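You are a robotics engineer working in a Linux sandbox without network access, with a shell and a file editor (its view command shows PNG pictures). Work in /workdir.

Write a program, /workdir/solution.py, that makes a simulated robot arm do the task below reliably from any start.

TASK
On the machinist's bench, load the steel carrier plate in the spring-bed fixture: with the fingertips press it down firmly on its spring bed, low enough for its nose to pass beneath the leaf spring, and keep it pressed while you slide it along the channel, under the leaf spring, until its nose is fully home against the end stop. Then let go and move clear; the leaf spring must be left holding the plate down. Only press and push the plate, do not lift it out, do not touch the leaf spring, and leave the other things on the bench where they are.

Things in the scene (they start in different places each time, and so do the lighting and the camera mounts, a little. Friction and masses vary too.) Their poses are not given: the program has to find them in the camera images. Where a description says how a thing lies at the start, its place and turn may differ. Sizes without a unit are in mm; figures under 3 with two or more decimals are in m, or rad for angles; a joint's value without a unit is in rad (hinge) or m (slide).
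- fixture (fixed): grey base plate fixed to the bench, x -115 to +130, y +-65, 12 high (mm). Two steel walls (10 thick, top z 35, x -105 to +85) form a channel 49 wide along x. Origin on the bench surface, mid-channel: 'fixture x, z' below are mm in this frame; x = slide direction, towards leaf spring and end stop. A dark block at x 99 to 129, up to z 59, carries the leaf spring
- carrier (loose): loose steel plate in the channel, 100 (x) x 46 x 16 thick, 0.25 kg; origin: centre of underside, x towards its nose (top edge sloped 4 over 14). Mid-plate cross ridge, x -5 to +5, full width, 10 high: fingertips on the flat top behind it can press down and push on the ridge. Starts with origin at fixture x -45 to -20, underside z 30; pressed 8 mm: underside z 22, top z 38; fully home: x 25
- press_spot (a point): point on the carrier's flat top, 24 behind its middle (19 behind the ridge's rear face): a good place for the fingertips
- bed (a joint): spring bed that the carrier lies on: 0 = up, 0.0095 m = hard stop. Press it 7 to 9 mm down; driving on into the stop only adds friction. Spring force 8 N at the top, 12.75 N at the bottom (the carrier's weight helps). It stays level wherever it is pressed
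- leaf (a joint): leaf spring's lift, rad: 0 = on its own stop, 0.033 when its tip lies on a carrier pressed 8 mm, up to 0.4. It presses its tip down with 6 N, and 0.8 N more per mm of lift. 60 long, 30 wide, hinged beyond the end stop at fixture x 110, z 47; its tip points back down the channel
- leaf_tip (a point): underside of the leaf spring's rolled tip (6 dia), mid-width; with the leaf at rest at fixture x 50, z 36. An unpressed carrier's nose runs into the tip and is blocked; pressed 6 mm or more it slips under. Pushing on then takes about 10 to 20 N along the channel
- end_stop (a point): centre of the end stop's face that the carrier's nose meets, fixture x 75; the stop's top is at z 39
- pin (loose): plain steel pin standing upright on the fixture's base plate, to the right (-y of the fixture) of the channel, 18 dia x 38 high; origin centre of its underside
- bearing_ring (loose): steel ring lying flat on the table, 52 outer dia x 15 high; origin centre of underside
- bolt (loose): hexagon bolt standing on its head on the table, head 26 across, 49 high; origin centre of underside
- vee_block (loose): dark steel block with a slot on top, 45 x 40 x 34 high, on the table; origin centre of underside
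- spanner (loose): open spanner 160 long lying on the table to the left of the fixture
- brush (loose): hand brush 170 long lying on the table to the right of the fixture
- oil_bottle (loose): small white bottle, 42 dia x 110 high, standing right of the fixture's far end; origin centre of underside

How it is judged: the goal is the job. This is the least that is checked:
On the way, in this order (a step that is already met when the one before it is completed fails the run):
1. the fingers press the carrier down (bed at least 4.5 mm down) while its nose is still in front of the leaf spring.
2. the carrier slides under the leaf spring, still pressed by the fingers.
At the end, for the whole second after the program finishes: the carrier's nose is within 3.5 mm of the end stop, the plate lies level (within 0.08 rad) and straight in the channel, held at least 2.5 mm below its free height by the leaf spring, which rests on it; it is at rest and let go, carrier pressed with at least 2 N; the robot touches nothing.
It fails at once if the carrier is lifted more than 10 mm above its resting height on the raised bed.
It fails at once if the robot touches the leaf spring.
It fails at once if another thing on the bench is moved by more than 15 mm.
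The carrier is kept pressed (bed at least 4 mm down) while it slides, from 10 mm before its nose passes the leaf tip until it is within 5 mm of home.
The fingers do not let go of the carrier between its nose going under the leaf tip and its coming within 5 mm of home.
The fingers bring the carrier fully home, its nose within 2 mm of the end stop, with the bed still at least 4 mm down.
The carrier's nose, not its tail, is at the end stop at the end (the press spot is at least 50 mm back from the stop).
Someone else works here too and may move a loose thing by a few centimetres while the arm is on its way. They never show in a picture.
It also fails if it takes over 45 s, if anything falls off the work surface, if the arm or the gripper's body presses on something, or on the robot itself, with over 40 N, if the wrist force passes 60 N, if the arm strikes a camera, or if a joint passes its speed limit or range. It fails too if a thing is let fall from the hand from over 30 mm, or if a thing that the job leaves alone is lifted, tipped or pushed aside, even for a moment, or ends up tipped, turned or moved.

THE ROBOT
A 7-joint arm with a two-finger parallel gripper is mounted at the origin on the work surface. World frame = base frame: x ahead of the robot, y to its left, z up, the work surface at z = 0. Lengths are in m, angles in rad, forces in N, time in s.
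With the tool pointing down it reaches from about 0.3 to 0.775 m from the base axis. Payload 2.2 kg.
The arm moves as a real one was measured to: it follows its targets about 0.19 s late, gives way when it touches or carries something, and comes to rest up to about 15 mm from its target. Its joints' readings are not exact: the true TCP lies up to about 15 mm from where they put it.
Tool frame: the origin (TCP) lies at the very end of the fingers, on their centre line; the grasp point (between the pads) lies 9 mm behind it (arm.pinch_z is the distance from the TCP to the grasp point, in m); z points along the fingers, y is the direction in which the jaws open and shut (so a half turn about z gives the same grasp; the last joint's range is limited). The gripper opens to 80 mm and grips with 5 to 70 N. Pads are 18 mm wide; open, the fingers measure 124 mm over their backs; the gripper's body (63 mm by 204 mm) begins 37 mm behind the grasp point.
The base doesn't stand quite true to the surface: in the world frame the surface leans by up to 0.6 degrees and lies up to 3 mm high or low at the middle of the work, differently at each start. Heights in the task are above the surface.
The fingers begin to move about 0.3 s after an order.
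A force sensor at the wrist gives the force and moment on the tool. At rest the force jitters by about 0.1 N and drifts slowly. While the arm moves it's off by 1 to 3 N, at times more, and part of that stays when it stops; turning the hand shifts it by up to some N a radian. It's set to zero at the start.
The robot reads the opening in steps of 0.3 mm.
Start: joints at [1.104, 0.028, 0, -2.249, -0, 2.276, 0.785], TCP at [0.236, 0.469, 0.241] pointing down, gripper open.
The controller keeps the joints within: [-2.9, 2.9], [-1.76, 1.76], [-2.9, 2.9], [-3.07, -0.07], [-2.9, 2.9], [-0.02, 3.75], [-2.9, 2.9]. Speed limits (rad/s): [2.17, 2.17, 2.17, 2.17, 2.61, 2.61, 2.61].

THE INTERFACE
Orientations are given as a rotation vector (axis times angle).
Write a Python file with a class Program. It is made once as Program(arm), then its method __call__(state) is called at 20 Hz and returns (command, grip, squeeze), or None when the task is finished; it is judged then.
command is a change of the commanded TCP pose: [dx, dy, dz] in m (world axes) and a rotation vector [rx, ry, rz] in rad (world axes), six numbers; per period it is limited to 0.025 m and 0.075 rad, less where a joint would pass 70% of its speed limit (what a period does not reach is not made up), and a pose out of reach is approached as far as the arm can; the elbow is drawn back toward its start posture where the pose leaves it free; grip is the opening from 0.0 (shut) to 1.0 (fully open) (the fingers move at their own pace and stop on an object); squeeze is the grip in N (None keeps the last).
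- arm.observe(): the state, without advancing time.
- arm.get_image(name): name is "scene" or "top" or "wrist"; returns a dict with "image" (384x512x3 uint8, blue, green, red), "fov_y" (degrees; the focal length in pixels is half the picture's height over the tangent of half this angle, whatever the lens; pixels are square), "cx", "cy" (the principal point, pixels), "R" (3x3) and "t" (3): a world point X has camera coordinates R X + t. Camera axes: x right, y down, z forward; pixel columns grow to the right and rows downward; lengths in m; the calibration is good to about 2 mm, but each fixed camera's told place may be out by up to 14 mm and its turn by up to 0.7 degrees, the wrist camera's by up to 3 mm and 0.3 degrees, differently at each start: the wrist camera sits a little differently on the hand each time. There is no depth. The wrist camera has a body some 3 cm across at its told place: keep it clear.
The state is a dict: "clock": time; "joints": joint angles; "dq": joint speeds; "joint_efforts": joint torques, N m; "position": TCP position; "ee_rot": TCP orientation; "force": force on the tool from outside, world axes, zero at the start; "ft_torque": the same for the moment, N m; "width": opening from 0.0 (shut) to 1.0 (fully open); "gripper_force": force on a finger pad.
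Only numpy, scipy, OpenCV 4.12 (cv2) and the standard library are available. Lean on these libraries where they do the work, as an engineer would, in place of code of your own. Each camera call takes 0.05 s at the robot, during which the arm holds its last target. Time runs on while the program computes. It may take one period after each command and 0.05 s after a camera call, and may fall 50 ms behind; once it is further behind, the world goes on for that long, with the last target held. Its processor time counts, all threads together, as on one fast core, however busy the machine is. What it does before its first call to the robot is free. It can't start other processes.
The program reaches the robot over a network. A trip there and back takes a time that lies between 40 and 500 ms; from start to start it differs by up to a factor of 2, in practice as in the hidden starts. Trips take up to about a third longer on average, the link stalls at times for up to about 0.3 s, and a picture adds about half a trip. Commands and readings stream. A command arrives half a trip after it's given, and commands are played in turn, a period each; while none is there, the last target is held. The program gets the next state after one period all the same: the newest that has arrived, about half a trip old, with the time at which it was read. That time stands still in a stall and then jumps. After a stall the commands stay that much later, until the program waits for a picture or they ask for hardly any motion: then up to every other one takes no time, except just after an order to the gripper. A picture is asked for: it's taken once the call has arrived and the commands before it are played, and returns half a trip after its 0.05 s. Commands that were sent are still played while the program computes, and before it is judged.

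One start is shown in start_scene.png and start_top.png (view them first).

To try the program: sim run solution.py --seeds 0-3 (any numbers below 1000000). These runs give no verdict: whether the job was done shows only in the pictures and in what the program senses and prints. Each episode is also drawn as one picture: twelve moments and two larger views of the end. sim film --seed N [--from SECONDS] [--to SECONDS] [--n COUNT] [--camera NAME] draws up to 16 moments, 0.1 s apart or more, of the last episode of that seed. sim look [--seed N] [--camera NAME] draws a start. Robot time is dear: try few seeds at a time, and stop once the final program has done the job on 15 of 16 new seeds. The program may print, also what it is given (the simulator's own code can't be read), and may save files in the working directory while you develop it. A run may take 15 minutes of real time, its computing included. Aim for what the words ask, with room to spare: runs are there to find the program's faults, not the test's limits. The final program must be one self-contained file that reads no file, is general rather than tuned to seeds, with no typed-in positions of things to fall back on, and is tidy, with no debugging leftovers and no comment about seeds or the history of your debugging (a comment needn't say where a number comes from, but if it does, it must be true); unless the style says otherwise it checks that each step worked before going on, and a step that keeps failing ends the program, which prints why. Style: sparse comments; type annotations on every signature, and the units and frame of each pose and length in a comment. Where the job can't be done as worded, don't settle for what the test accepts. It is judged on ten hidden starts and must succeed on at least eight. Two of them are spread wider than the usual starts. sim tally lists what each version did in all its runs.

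View /workdir/start_scene.png

View /workdir/start_top.png

```bash
cd /workdir; ls -la; sim --help; sim run --help; sim look --help; sim film --help; nproc
```

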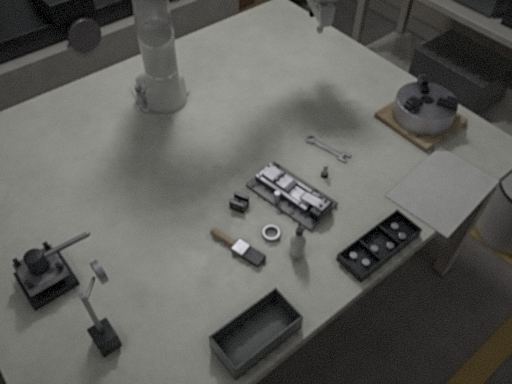

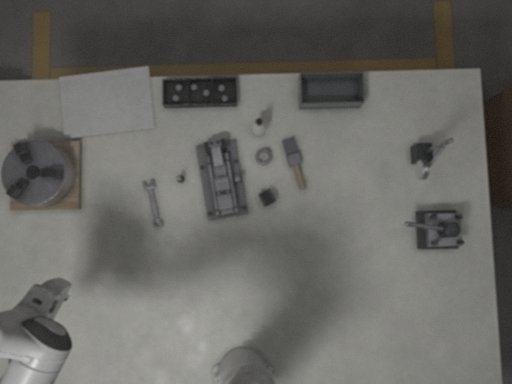

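```text
total 500
drwxr-xr-x  3 agent agent   4096 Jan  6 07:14 .
drwxr-xr-x 23 root  root    4096 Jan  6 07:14 ..
drwxr-xr-x  2 agent agent   4096 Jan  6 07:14 pics
-rw-r--r--  1 agent agent 272416 Jan  1  1970 start_scene.png
-rw-r--r--  1 agent agent 224214 Jan  1  1970 start_top.png
usage: sim [-h] {run,look,film,tally} ...

positional arguments:
  {run,look,film,tally}

options:
  -h, --help            show this help message and exit
usage: sim run [-h] [--seeds SEEDS] [--film] program

positional arguments:
  program

options:
  -h, --help     show this help message and exit
  --seeds SEEDS
  --film
usage: sim look [-h] [--seed SEED] [--camera CAMERA]

options:
  -h, --help       show this help message and exit
  --seed SEED
  --camera CAMERA
usage: sim film [-h] [--seed SEED] [--from START] [--to STOP] [--n N]
                [--camera CAMERA]

options:
  -h, --help       show this help message and exit
  --seed SEED
  --from START
  --to STOP
  --n N
  --camera CAMERA
4
```

```bash
cd /workdir; for s in 0 1 2 3 4 5 6 7; do sim look --seed $s --camera top; done; sim look --seed 0 --camera wrist; ls pics; sim tally; python3 -c "import cv2,scipy,matplotlib;print(cv2.__version__)"
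```

```text
picture: /workdir/pics/look_1.png
picture: /workdir/pics/look_2.png
picture: /workdir/pics/look_3.png
picture: /workdir/pics/look_4.png
picture: /workdir/pics/look_5.png
picture: /workdir/pics/look_6.png
picture: /workdir/pics/look_7.png
picture: /workdir/pics/look_8.png
picture: /workdir/pics/look_9.png
look_1.png
look_2.png
look_3.png
look_4.png
look_5.png
look_6.png
look_7.png
look_8.png
look_9.png
no runs yet
Traceback (most recent call last):
  File "<string>", line 1, in <module>
    import cv2,scipy,matplotlib;print(cv2.__version__)
    ^^^^^^^^^^^^^^^^^^^^^^^^^^^
ModuleNotFoundError: No module named 'matplotlib'
```

```bash
cd /workdir; python3 -c "
import cv2,numpy as np
im=[cv2.imread(f'pics/look_{i}.png') for i in range(1,10)]
print([i.shape for i in im])
im=[cv2.resize(i,(512,384)) for i in im]
cv2.imwrite('m.png',np.vstack([np.hstack(im[i:i+3]) for i in (0,3,6)]))"
```

View /workdir/m.png

```text
[(384, 512, 3), (384, 512, 3), (384, 512, 3), (384, 512, 3), (384, 512, 3), (384, 512, 3), (384, 512, 3), (384, 512, 3), (384, 512, 3)]
```

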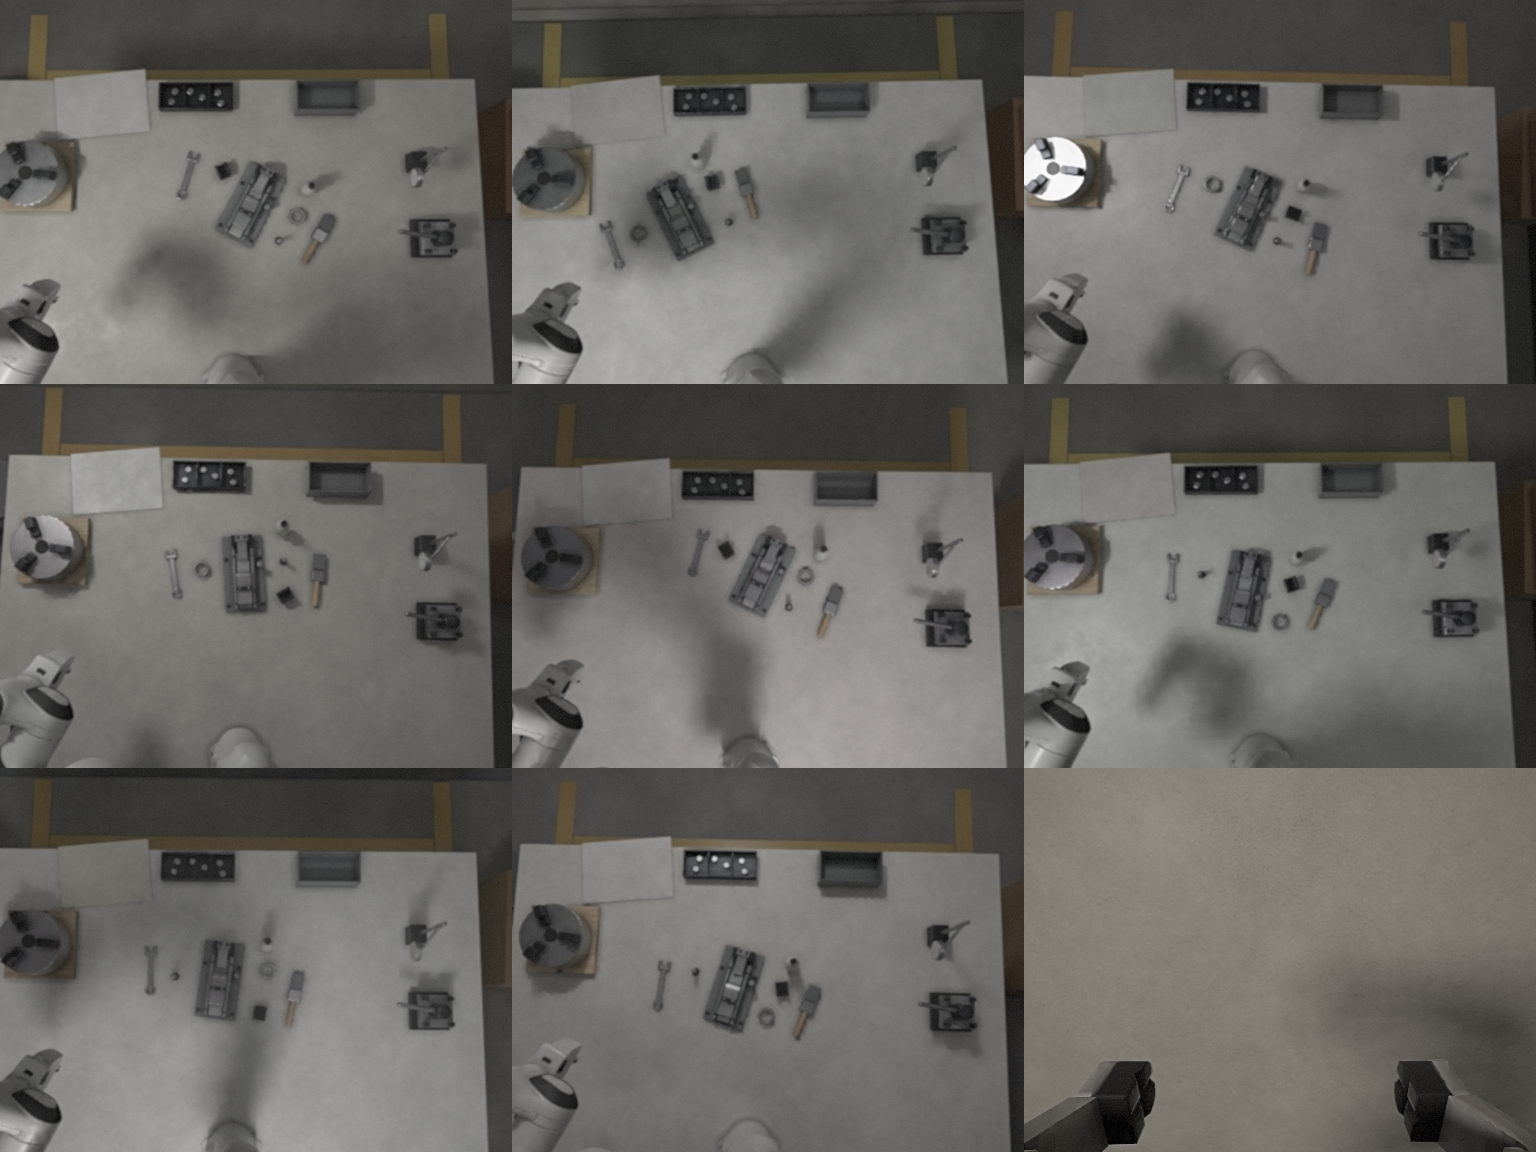

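```bash
cd /workdir; mkdir -p data; cat > probe0.py <<'E'
import numpy as np, pickle, time
from scipy.spatial.transform import Rotation as Rot
np.set_printoptions(precision=4,suppress=True)
class Program:
    def __init__(s,arm):
        s.arm=arm; s.g=s.run(); s.rec=[]; s.tag=int(time.time()*1000)%100000000
    def __call__(s,st):
        s.st=st
        return next(s.g,None)
    def snap(s,n):
        im=s.arm.get_image(n); st=s.arm.observe(); s.rec.append((n,im,st))
        print(n,st['clock'],{k:v for k,v in im.items() if k!='image'},st['position'],st['ee_rot'])
    def go(s,p,R,T,grip):
        n=int(T*20); p0=s.p; R0=s.R; rv=(R*R0.inv()).as_rotvec(); u0=0
        for i in range(1,n+1):
            x=i/n; u=x**3*(10-15*x+6*x*x)
            yield np.r_[(p-p0)*(u-u0),rv*(u-u0)],grip,None
            u0=u
        s.p=p; s.R=R
        for i in range(20):
            yield np.zeros(6),grip,None
            print(s.st['clock'],s.st['position']-p,s.st['force'])
    def run(s):
        print(s.st, s.arm.pinch_z, [a for a in dir(s.arm) if a[0]!='_'])
        s.p=np.array(s.st['position']); s.R=Rot.from_rotvec(s.st['ee_rot'])
        print(s.R.as_matrix())
        for n in('top','scene','wrist'): s.snap(n)
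        R=Rot.from_rotvec([np.pi,0,0])
        yield from s.go(np.array([.48,0,.22]),R,2.5,0.)
        s.snap('wrist'); print(s.st['joints'])
        yield from s.go(np.array([.48,0,.14]),R,1,0.)
        s.snap('wrist')
        pickle.dump(s.rec,open(f'/workdir/data/p0_{s.tag}.pkl','wb'))
E
sim run probe0.py --seeds 0; ls data
```

```text
seed 0: ran (7.37 s)
  peaks (forces smoothed over 0.04 s; joint_speed as a share of its limit): {'wrist_N': 0.78, 'joint_speed': 0.27}
  printed:
    {'clock': 0.0, 'joints': array([ 1.1039,  0.0267, -0.0011, -2.2481,  0.    ,  2.2765,  0.7854]), 'dq': array([-0.0028, -0.0006, -0.0025, -0.0005,  0.001 ,  0.0044,  0.0006]), 'joint_efforts': array([  0.0621, -28.9981,   0.1587,  20.6137,   0.4648,   2.1949,
            -0.0519]), 'position': array([0.237 , 0.4689, 0.242 ]), 'ee_rot': array([-2.6753, -1.6454, -0.0023]), 'force': array([0., 0., 0.]), 'ft_torque': array([-0.0019, -0.0012, -0.0029]), 'gripper_force': 0.0, 'width': 0.9994285714285716} 0.0088 ['PlanningError', 'get_image', 'observe', 'pinch_z']
    [[ 0.4511  0.8925  0.0008]
     [ 0.8925 -0.4511  0.0015]
     [ 0.0017  0.     -1.    ]]
    top 0.1 {'fov_y': 50.13560758821709, 'cx': 249.70178883088914, 'cy': 194.51889816678334, 'R': array([[-0.013 , -0.9999, -0.0045],
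           [-0.9947,  0.0134, -0.1016],
           [ 0.1016,  0.0032, -0.9948]]), 't': array([-0.0447,  0.5665,  1.2651])} [0.237  0.4689 0.242 ] [-2.6753 -1.6454 -0.0023]
    scene 0.2083 {'fov_y': 42.675172795335634, 'cx': 257.61928178098026, 'cy': 187.9649742350507, 'R': array([[ 0.6531,  0.7572,  0.0075],
           [ 0.5836, -0.4969, -0.6423],
           [-0.4826,  0.4239, -0.7664]]), 't': array([-0.329 , -0.2903,  1.7186])} [0.237  0.4689 0.242 ] [-2.6752 -1.6454 -0.0023]
    wrist 0.3167 {'fov_y': 58.365284581516256, 'cx': 257.7313744323758, 'cy': 181.49667236331413, 'R': array([[ 0.893 , -0.4501,  0.0003],
           [-0.42  , -0.8331,  0.3599],
           [-0.1617, -0.3215, -0.933 ]]), 't': array([-0.0028,  0.4438,  0.529 ])} [0.237  0.4689 0.242 ] [-2.6752 -1.6454 -0.0023]
    2.8667 [-0.0069 -0.0014  0.0018] [ 0.9438 -1.5568  0.0275]
    2.9167 [-0.006  -0.0022  0.0015] [ 1.3941 -1.045  -0.2421]
    2.9667 [-0.0055 -0.0025  0.0012] [ 1.1793 -0.8644  0.2262]
    3.0167 [-0.0051 -0.0024  0.0011] [ 0.9357 -1.2398  0.0962]
    3.0667 [-0.0049 -0.0021  0.0009] [ 1.1772 -0.7332 -0.1142]
    3.1167 [-0.0048 -0.0018  0.0009] [ 1.3573 -0.8965 -0.2781]
    3.1667 [-0.0048 -0.0015  0.0009] [ 0.9412 -0.7436 -0.4936]
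    3.2167 [-0.0048 -0.0014  0.0009] [ 1.2241 -0.9105 -0.0039]
    3.2667 [-0.0047 -0.0013  0.001 ] [ 1.2451 -0.7506 -0.0168]
    3.3167 [-0.0047 -0.0012  0.0011] [ 1.1246 -1.0216 -0.2272]
    3.3667 [-0.0047 -0.0013  0.0011] [ 1.003 -1.139 -0.013]
    3.4167 [-0.0047 -0.0013  0.0012] [ 1.1317 -0.8751 -0.1268]
    3.4667 [-0.0047 -0.0014  0.0013] [ 0.8507 -0.7381 -0.2375]
    3.5167 [-0.0047 -0.0014  0.0013] [ 0.8412 -0.8546 -0.1648]
    3.5667 [-0.0047 -0.0014  0.0013] [ 0.9868 -0.9041  0.0115]
    3.6167 [-0.0047 -0.0014  0.0013] [ 0.8817 -0.7692 -0.0964]
    3.6667 [-0.0047 -0.0015  0.0013] [ 1.0311 -0.8575 -0.1705]
    3.7167 [-0.0047 -0.0015  0.0013] [ 0.9119 -0.6618 -0.2284]
    3.7667 [-0.0047 -0.0015  0.0013] [ 0.9471 -0.826  -0.1462]
    3.8167 [-0.0047 -0.0015  0.0013] [ 1.1    -0.6892 -0.0774]
    wrist 3.9333 {'fov_y': 58.365284581516256, 'cx': 257.7313744323758, 'cy': 181.49667236331413, 'R': array([[-0.002 , -0.9999,  0.0146],
           [-0.9292,  0.0073,  0.3694],
           [-0.3695, -0.0128, -0.9292]]), 't': array([-0.0059,  0.4007,  0.4954])} [ 0.4753 -0.0015  0.2213] [ 3.1271 -0.0051 -0.0135]
    [ 0.2839 -0.0762 -0.2829 -2.4284 -0.0498  2.346   0.8256]
    4.9833 [-0.0015 -0.0012  0.006 ] [ 1.3419 -0.9242 -0.6236]
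    5.0333 [-0.0016 -0.0013  0.0031] [ 1.0713 -1.0151 -0.7948]
    5.075 [-0.0017 -0.0014  0.0015] [ 1.0845 -1.219  -0.8411]
    5.1333 [-0.0018 -0.0014  0.0003] [ 0.6149 -1.0876 -0.6551]
    5.1833 [-0.0018 -0.0015  0.0001] [ 0.8494 -0.9135 -0.339 ]
    5.2333 [-0.0017 -0.0015  0.0001] [ 0.9135 -1.1004  0.1024]
    5.2833 [-0.0017 -0.0015  0.0001] [ 1.0116 -1.0256 -0.0283]
    5.3333 [-0.0017 -0.0015  0.0001] [ 0.8383 -1.0664  0.1646]
    5.3833 [-0.0016 -0.0015  0.    ] [ 1.0217 -0.8984  0.2247]
    5.4333 [-0.0016 -0.0015  0.    ] [ 0.8632 -0.8532 -0.0939]
    5.4833 [-0.0016 -0.0015  0.    ] [ 0.8961 -0.9516  0.0652]
    5.5333 [-0.0016 -0.0014 -0.    ] [ 0.8869 -1.0859 -0.1635]
    5.5833 [-0.0016 -0.0014 -0.    ] [ 0.8748 -1.0358  0.0351]
    5.625 [-0.0016 -0.0013 -0.    ] [ 0.7753 -0.801   0.1012]
    5.6833 [-0.0016 -0.0013 -0.0001] [ 1.0095 -1.003   0.1879]
    5.7333 [-0.0016 -0.0013 -0.0001] [ 0.9785 -1.0732  0.3598]
    5.7833 [-0.0016 -0.0012 -0.0001] [ 0.9067 -1.1189  0.0204]
    5.8333 [-0.0016 -0.0012 -0.0001] [ 0.8716 -0.9691 -0.0867]
    5.875 [-0.0016 -0.0012 -0.0001] [ 0.8724 -1.1208  0.1037]
    5.9333 [-0.0016 -0.0012 -0.0002] [ 0.9683 -0.7507 -0.0832]
    wrist 6.05 {'fov_y': 58.365284581516256, 'cx': 257.7313744323758, 'cy': 181.49667236331413, 'R': array([[-0.002 , -0.9999,  0.0117],
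           [-0.9268,  0.0062,  0.3755],
           [-0.3755, -0.0101, -0.9268]]), 't': array([-0.0039,  0.4316,  0.4234])} [ 0.4784 -0.0011  0.1398] [ 3.1305 -0.0052 -0.0237]
seed 0 drawn, picture: /workdir/pics/film_1_0.png
1 run
p0_19725635.pkl
```

```bash
cd /workdir; python3 -c "
import cv2,numpy as np,pickle,glob
r=pickle.load(open(glob.glob('data/p0*')[0],'rb'))
cv2.imwrite('m.png',np.vstack([cv2.resize(x[1]['image'],None,fx=2,fy=2,interpolation=cv2.INTER_CUBIC) for x in r[3:]]))
from scipy.spatial.transform import Rotation as Rot
for n,im,st in r[2:]:
  R=Rot.from_rotvec(st['ee_rot']).as_matrix(); c=-im['R'].T@im['t']; print(R.T@(c-st['position']), (im['R']@R).round(4))
"
```

View /workdir/m.png

View /workdir/pics/film_1_0.png

```text
[ 0.07927515  0.00200606 -0.09173138] [[ 1.200e-03  1.000e+00 -3.000e-04]
 [-9.324e-01  1.000e-03 -3.615e-01]
 [-3.615e-01  7.000e-04  9.324e-01]]
[ 0.07927522  0.00200433 -0.09174357] [[ 1.200e-03  1.000e+00 -2.000e-04]
 [-9.324e-01  1.000e-03 -3.614e-01]
 [-3.614e-01  6.000e-04  9.324e-01]]
[ 0.07927595  0.00199934 -0.09175687] [[ 1.200e-03  1.000e+00 -6.000e-04]
 [-9.324e-01  9.000e-04 -3.614e-01]
 [-3.614e-01  1.000e-03  9.324e-01]]
```

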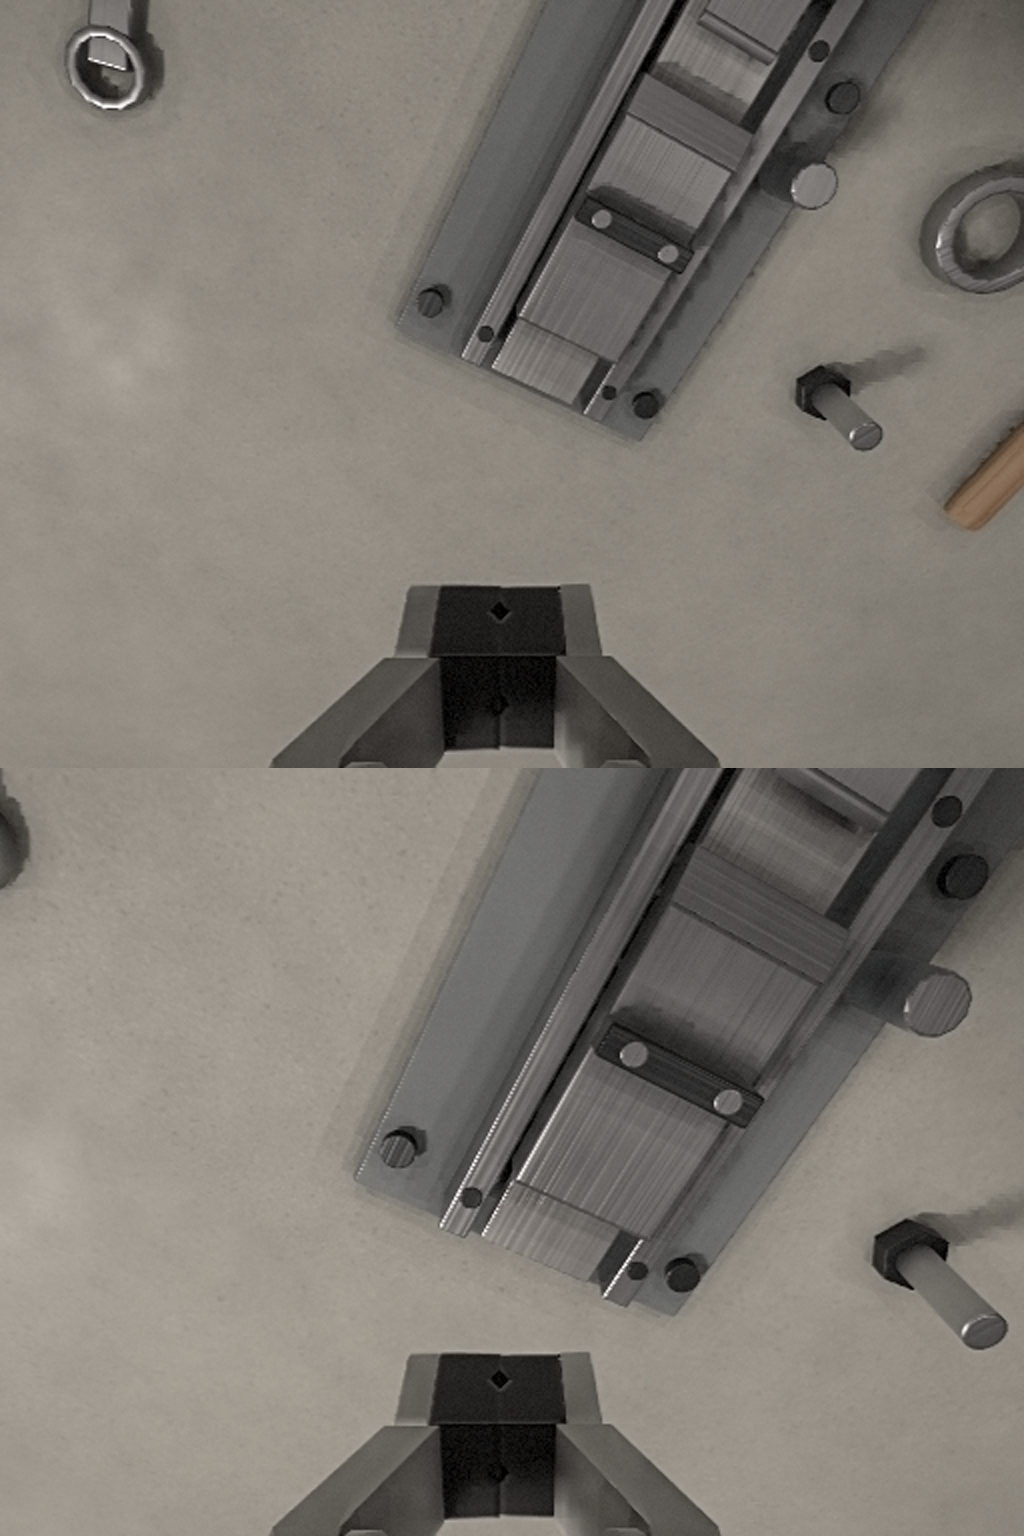

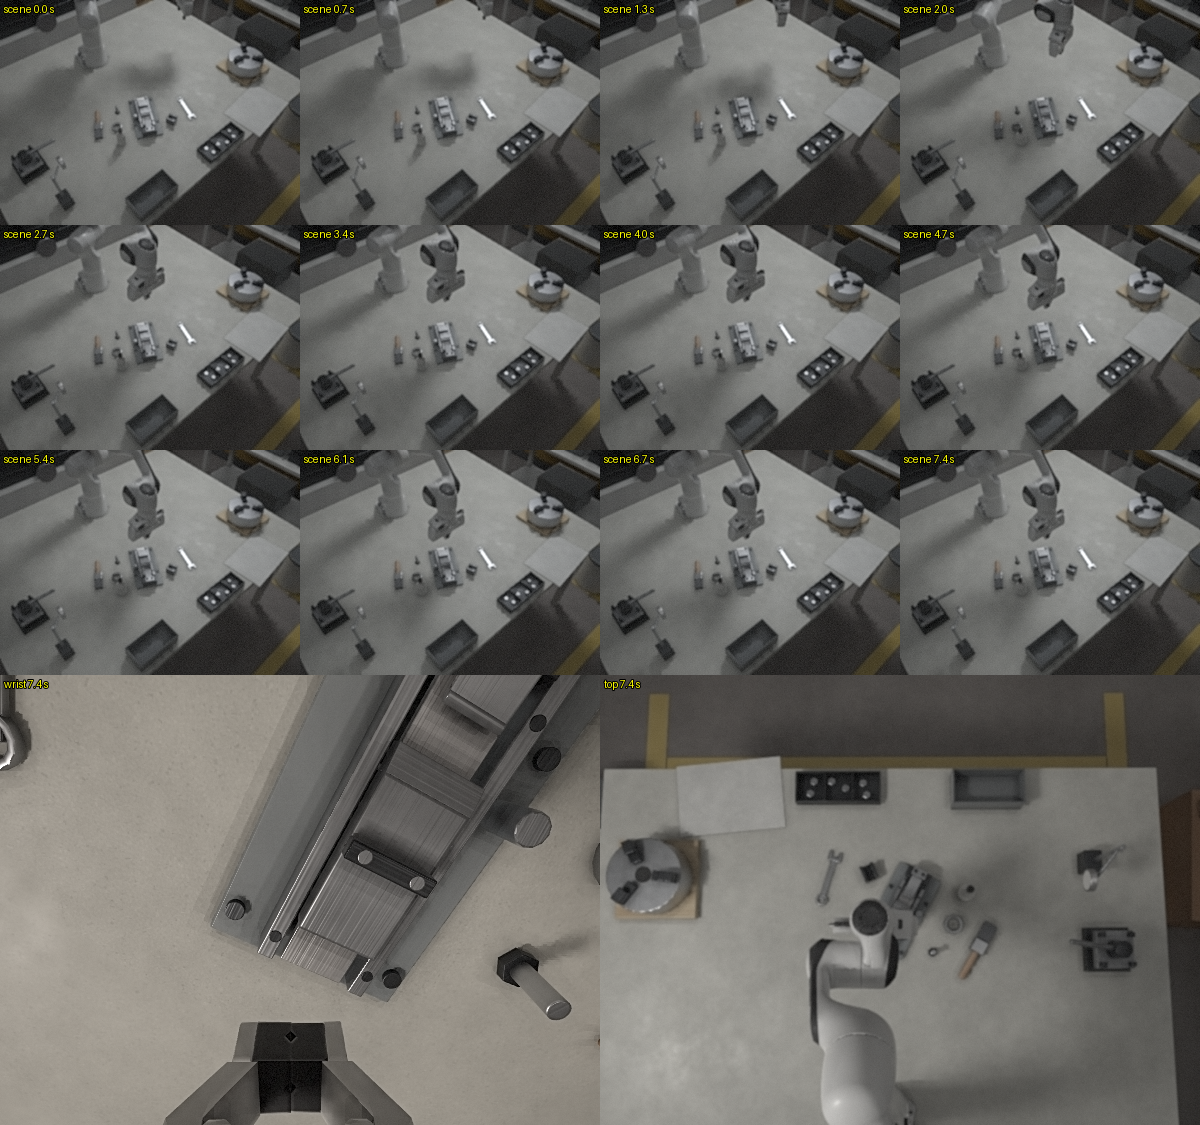

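```bash
cd /workdir; for s in 8 9 10 11 12 13 14 15 16 17 18 19 20 21 22 23; do sim look --seed $s --camera top >/dev/null; done
cat > coarse.py <<'E'
import cv2, numpy as np
def K(shot):
    f=shot['image'].shape[0]/2/np.tan(np.radians(shot['fov_y'])/2)
    return np.array([[f,0,shot['cx']],[0,f,shot['cy']],[0,0,1]])
def project(shot,X):
    c=(X@shot['R'].T+shot['t'])@K(shot).T
    return c[...,:2]/c[...,2:]
def coarse(shot):
    step=.004
    xs=np.arange(.1,.98,step); ys=np.arange(-.65,.65,step)
    X,Y=np.meshgrid(xs,ys,indexing='ij')
    uv=project(shot,np.dstack([X,Y,np.full_like(X,.012)])).astype(np.float32)
    g=cv2.cvtColor(shot['image'],cv2.COLOR_BGR2GRAY).astype(np.float32)
    g=cv2.remap(np.log(g+8),uv,None,cv2.INTER_LINEAR,borderMode=cv2.BORDER_REPLICATE)
    g=cv2.GaussianBlur(g,(0,0),1.0)
    gx=cv2.Sobel(g,cv2.CV_32F,0,1,scale=1/8); gy=cv2.Sobel(g,cv2.CV_32F,1,0,scale=1/8)
    r=np.hypot(X,Y); ok=(r>.3)&(r<.8)
    best=np.full(X.shape,-1.,np.float32); arg=np.zeros(X.shape)
    n=38; k=np.arange(-n,n+1)*step; KX,KY=np.meshgrid(k,k,indexing='ij')
    for a in np.radians(np.arange(-90,90,4)):
        c,s=np.cos(a),np.sin(a); u=c*KX+s*KY; v=-s*KX+c*KY
        gu=np.clip(c*gx+s*gy,-.06,.06).astype(np.float32); gv=np.clip(-s*gx+c*gy,-.06,.06).astype(np.float32)
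        sc=[]
        for G,p,q,hp,hq in((gu,u,v,.1225,.065),(gv,v,u,.065,.1225)):
            for sg in(1,-1):
                w=np.clip(1-abs(sg*p-hp)/step,0,1)*(abs(q)<hq)
                sc.append(cv2.filter2D(G,-1,(sg*w/w.sum()).astype(np.float32)))
        sc=(np.min(sc,0)+np.mean(sc,0))/2*ok
        m=sc>best; best[m]=sc[m]; arg[m]=a
    out=[]
    for _ in range(2):
        i=np.unravel_index(best.argmax(),best.shape); out.append((X[i],Y[i],arg[i],best[i]))
        best[np.hypot(X-X[i],Y-Y[i])<.1]=-1
    return out
if __name__=='__main__':
    import pickle,glob,time
    sh=pickle.load(open(glob.glob('data/p0*')[0],'rb'))[0][1]; ims=[]
    for i in [*range(1,9),*range(10,26)]:
        sh['image']=im=cv2.imread(f'pics/look_{i}.png'); t=time.process_time(); o=coarse(sh); print(i,np.round(o,3).tolist(),round(time.process_time()-t,2))
        x,y,a,_=o[0]; c,s=np.cos(a),np.sin(a)
        P=np.array([[x+c*u-s*v,y+s*u+c*v,.012] for u,v in[(.1225,.065),(.1225,-.065),(-.1225,-.065),(-.1225,.065)]])
        cv2.polylines(im,[project(sh,P).round().astype(np.int32)],True,(0,255,0)); ims.append(im[70:300,110:370])
    cv2.imwrite('m.png',np.vstack([np.hstack(ims[i:i+6]) for i in range(0,24,6)]))
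E
python3 coarse.py
```

View /workdir/m.png

```text
1 [[0.536, -0.058, -0.524, 0.043], [0.588, -0.146, 1.152, 0.026]] 3.25
2 [[0.5, 0.214, 0.454, 0.058], [0.6, 0.198, -0.873, 0.028]] 3.13
3 [[0.528, 0.026, -0.454, 0.058], [0.46, -0.106, 1.012, 0.028]] 3.15
4 [[0.584, -0.034, 0.035, 0.057], [0.556, -0.174, 1.361, 0.028]] 2.98
5 [[0.58, -0.054, -0.454, 0.053], [0.196, 0.59, 0.175, 0.028]] 2.8
6 [[0.532, 0.042, -0.175, 0.058], [0.184, 0.626, 0.105, 0.025]] 2.79
7 [[0.516, 0.046, -0.175, 0.057], [0.42, 0.018, 1.082, 0.021]] 2.86
8 [[0.488, 0.038, -0.314, 0.058], [0.544, -0.046, 1.361, 0.029]] 2.8
10 [[0.452, 0.266, 0.244, 0.055], [0.412, -0.622, -1.571, 0.023]] 2.79
11 [[0.564, -0.038, 0.314, 0.058], [0.696, -0.146, -1.292, 0.024]] 2.87
12 [[0.612, -0.102, -0.384, 0.055], [0.172, 0.614, 0.175, 0.023]] 2.76
13 [[0.568, -0.066, -0.454, 0.053], [0.192, 0.57, -0.035, 0.026]] 2.78
14 [[0.564, 0.11, -0.314, 0.051], [0.624, 0.03, -1.571, 0.022]] 2.9
15 [[0.604, 0.126, -0.244, 0.056], [0.66, -0.034, 1.501, 0.026]] 2.78
16 [[0.532, -0.11, 0.314, 0.059], [0.632, -0.134, -1.082, 0.022]] 2.82
17 [[0.552, 0.058, -0.454, 0.058], [0.484, -0.634, 0.035, 0.024]] 2.93
18 [[0.584, -0.074, -0.175, 0.058], [0.476, -0.63, -0.035, 0.028]] 2.84
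19 [[0.596, -0.094, -0.175, 0.056], [0.552, -0.226, -1.501, 0.026]] 2.92
20 [[0.552, 0.086, -0.454, 0.06], [0.48, -0.026, 1.082, 0.023]] 2.83
21 [[0.528, 0.038, -0.454, 0.056], [0.536, -0.118, 1.152, 0.024]] 2.85
22 [[0.628, -0.098, 0.035, 0.053], [0.44, -0.618, 1.501, 0.022]] 2.78
23 [[0.52, -0.078, -0.384, 0.058], [0.44, -0.202, 1.012, 0.022]] 2.85
24 [[0.56, -0.074, 0.175, 0.053], [0.484, -0.142, 1.501, 0.027]] 2.83
25 [[0.584, 0.07, -0.454, 0.059], [0.428, -0.606, 1.501, 0.027]] 2.87
```

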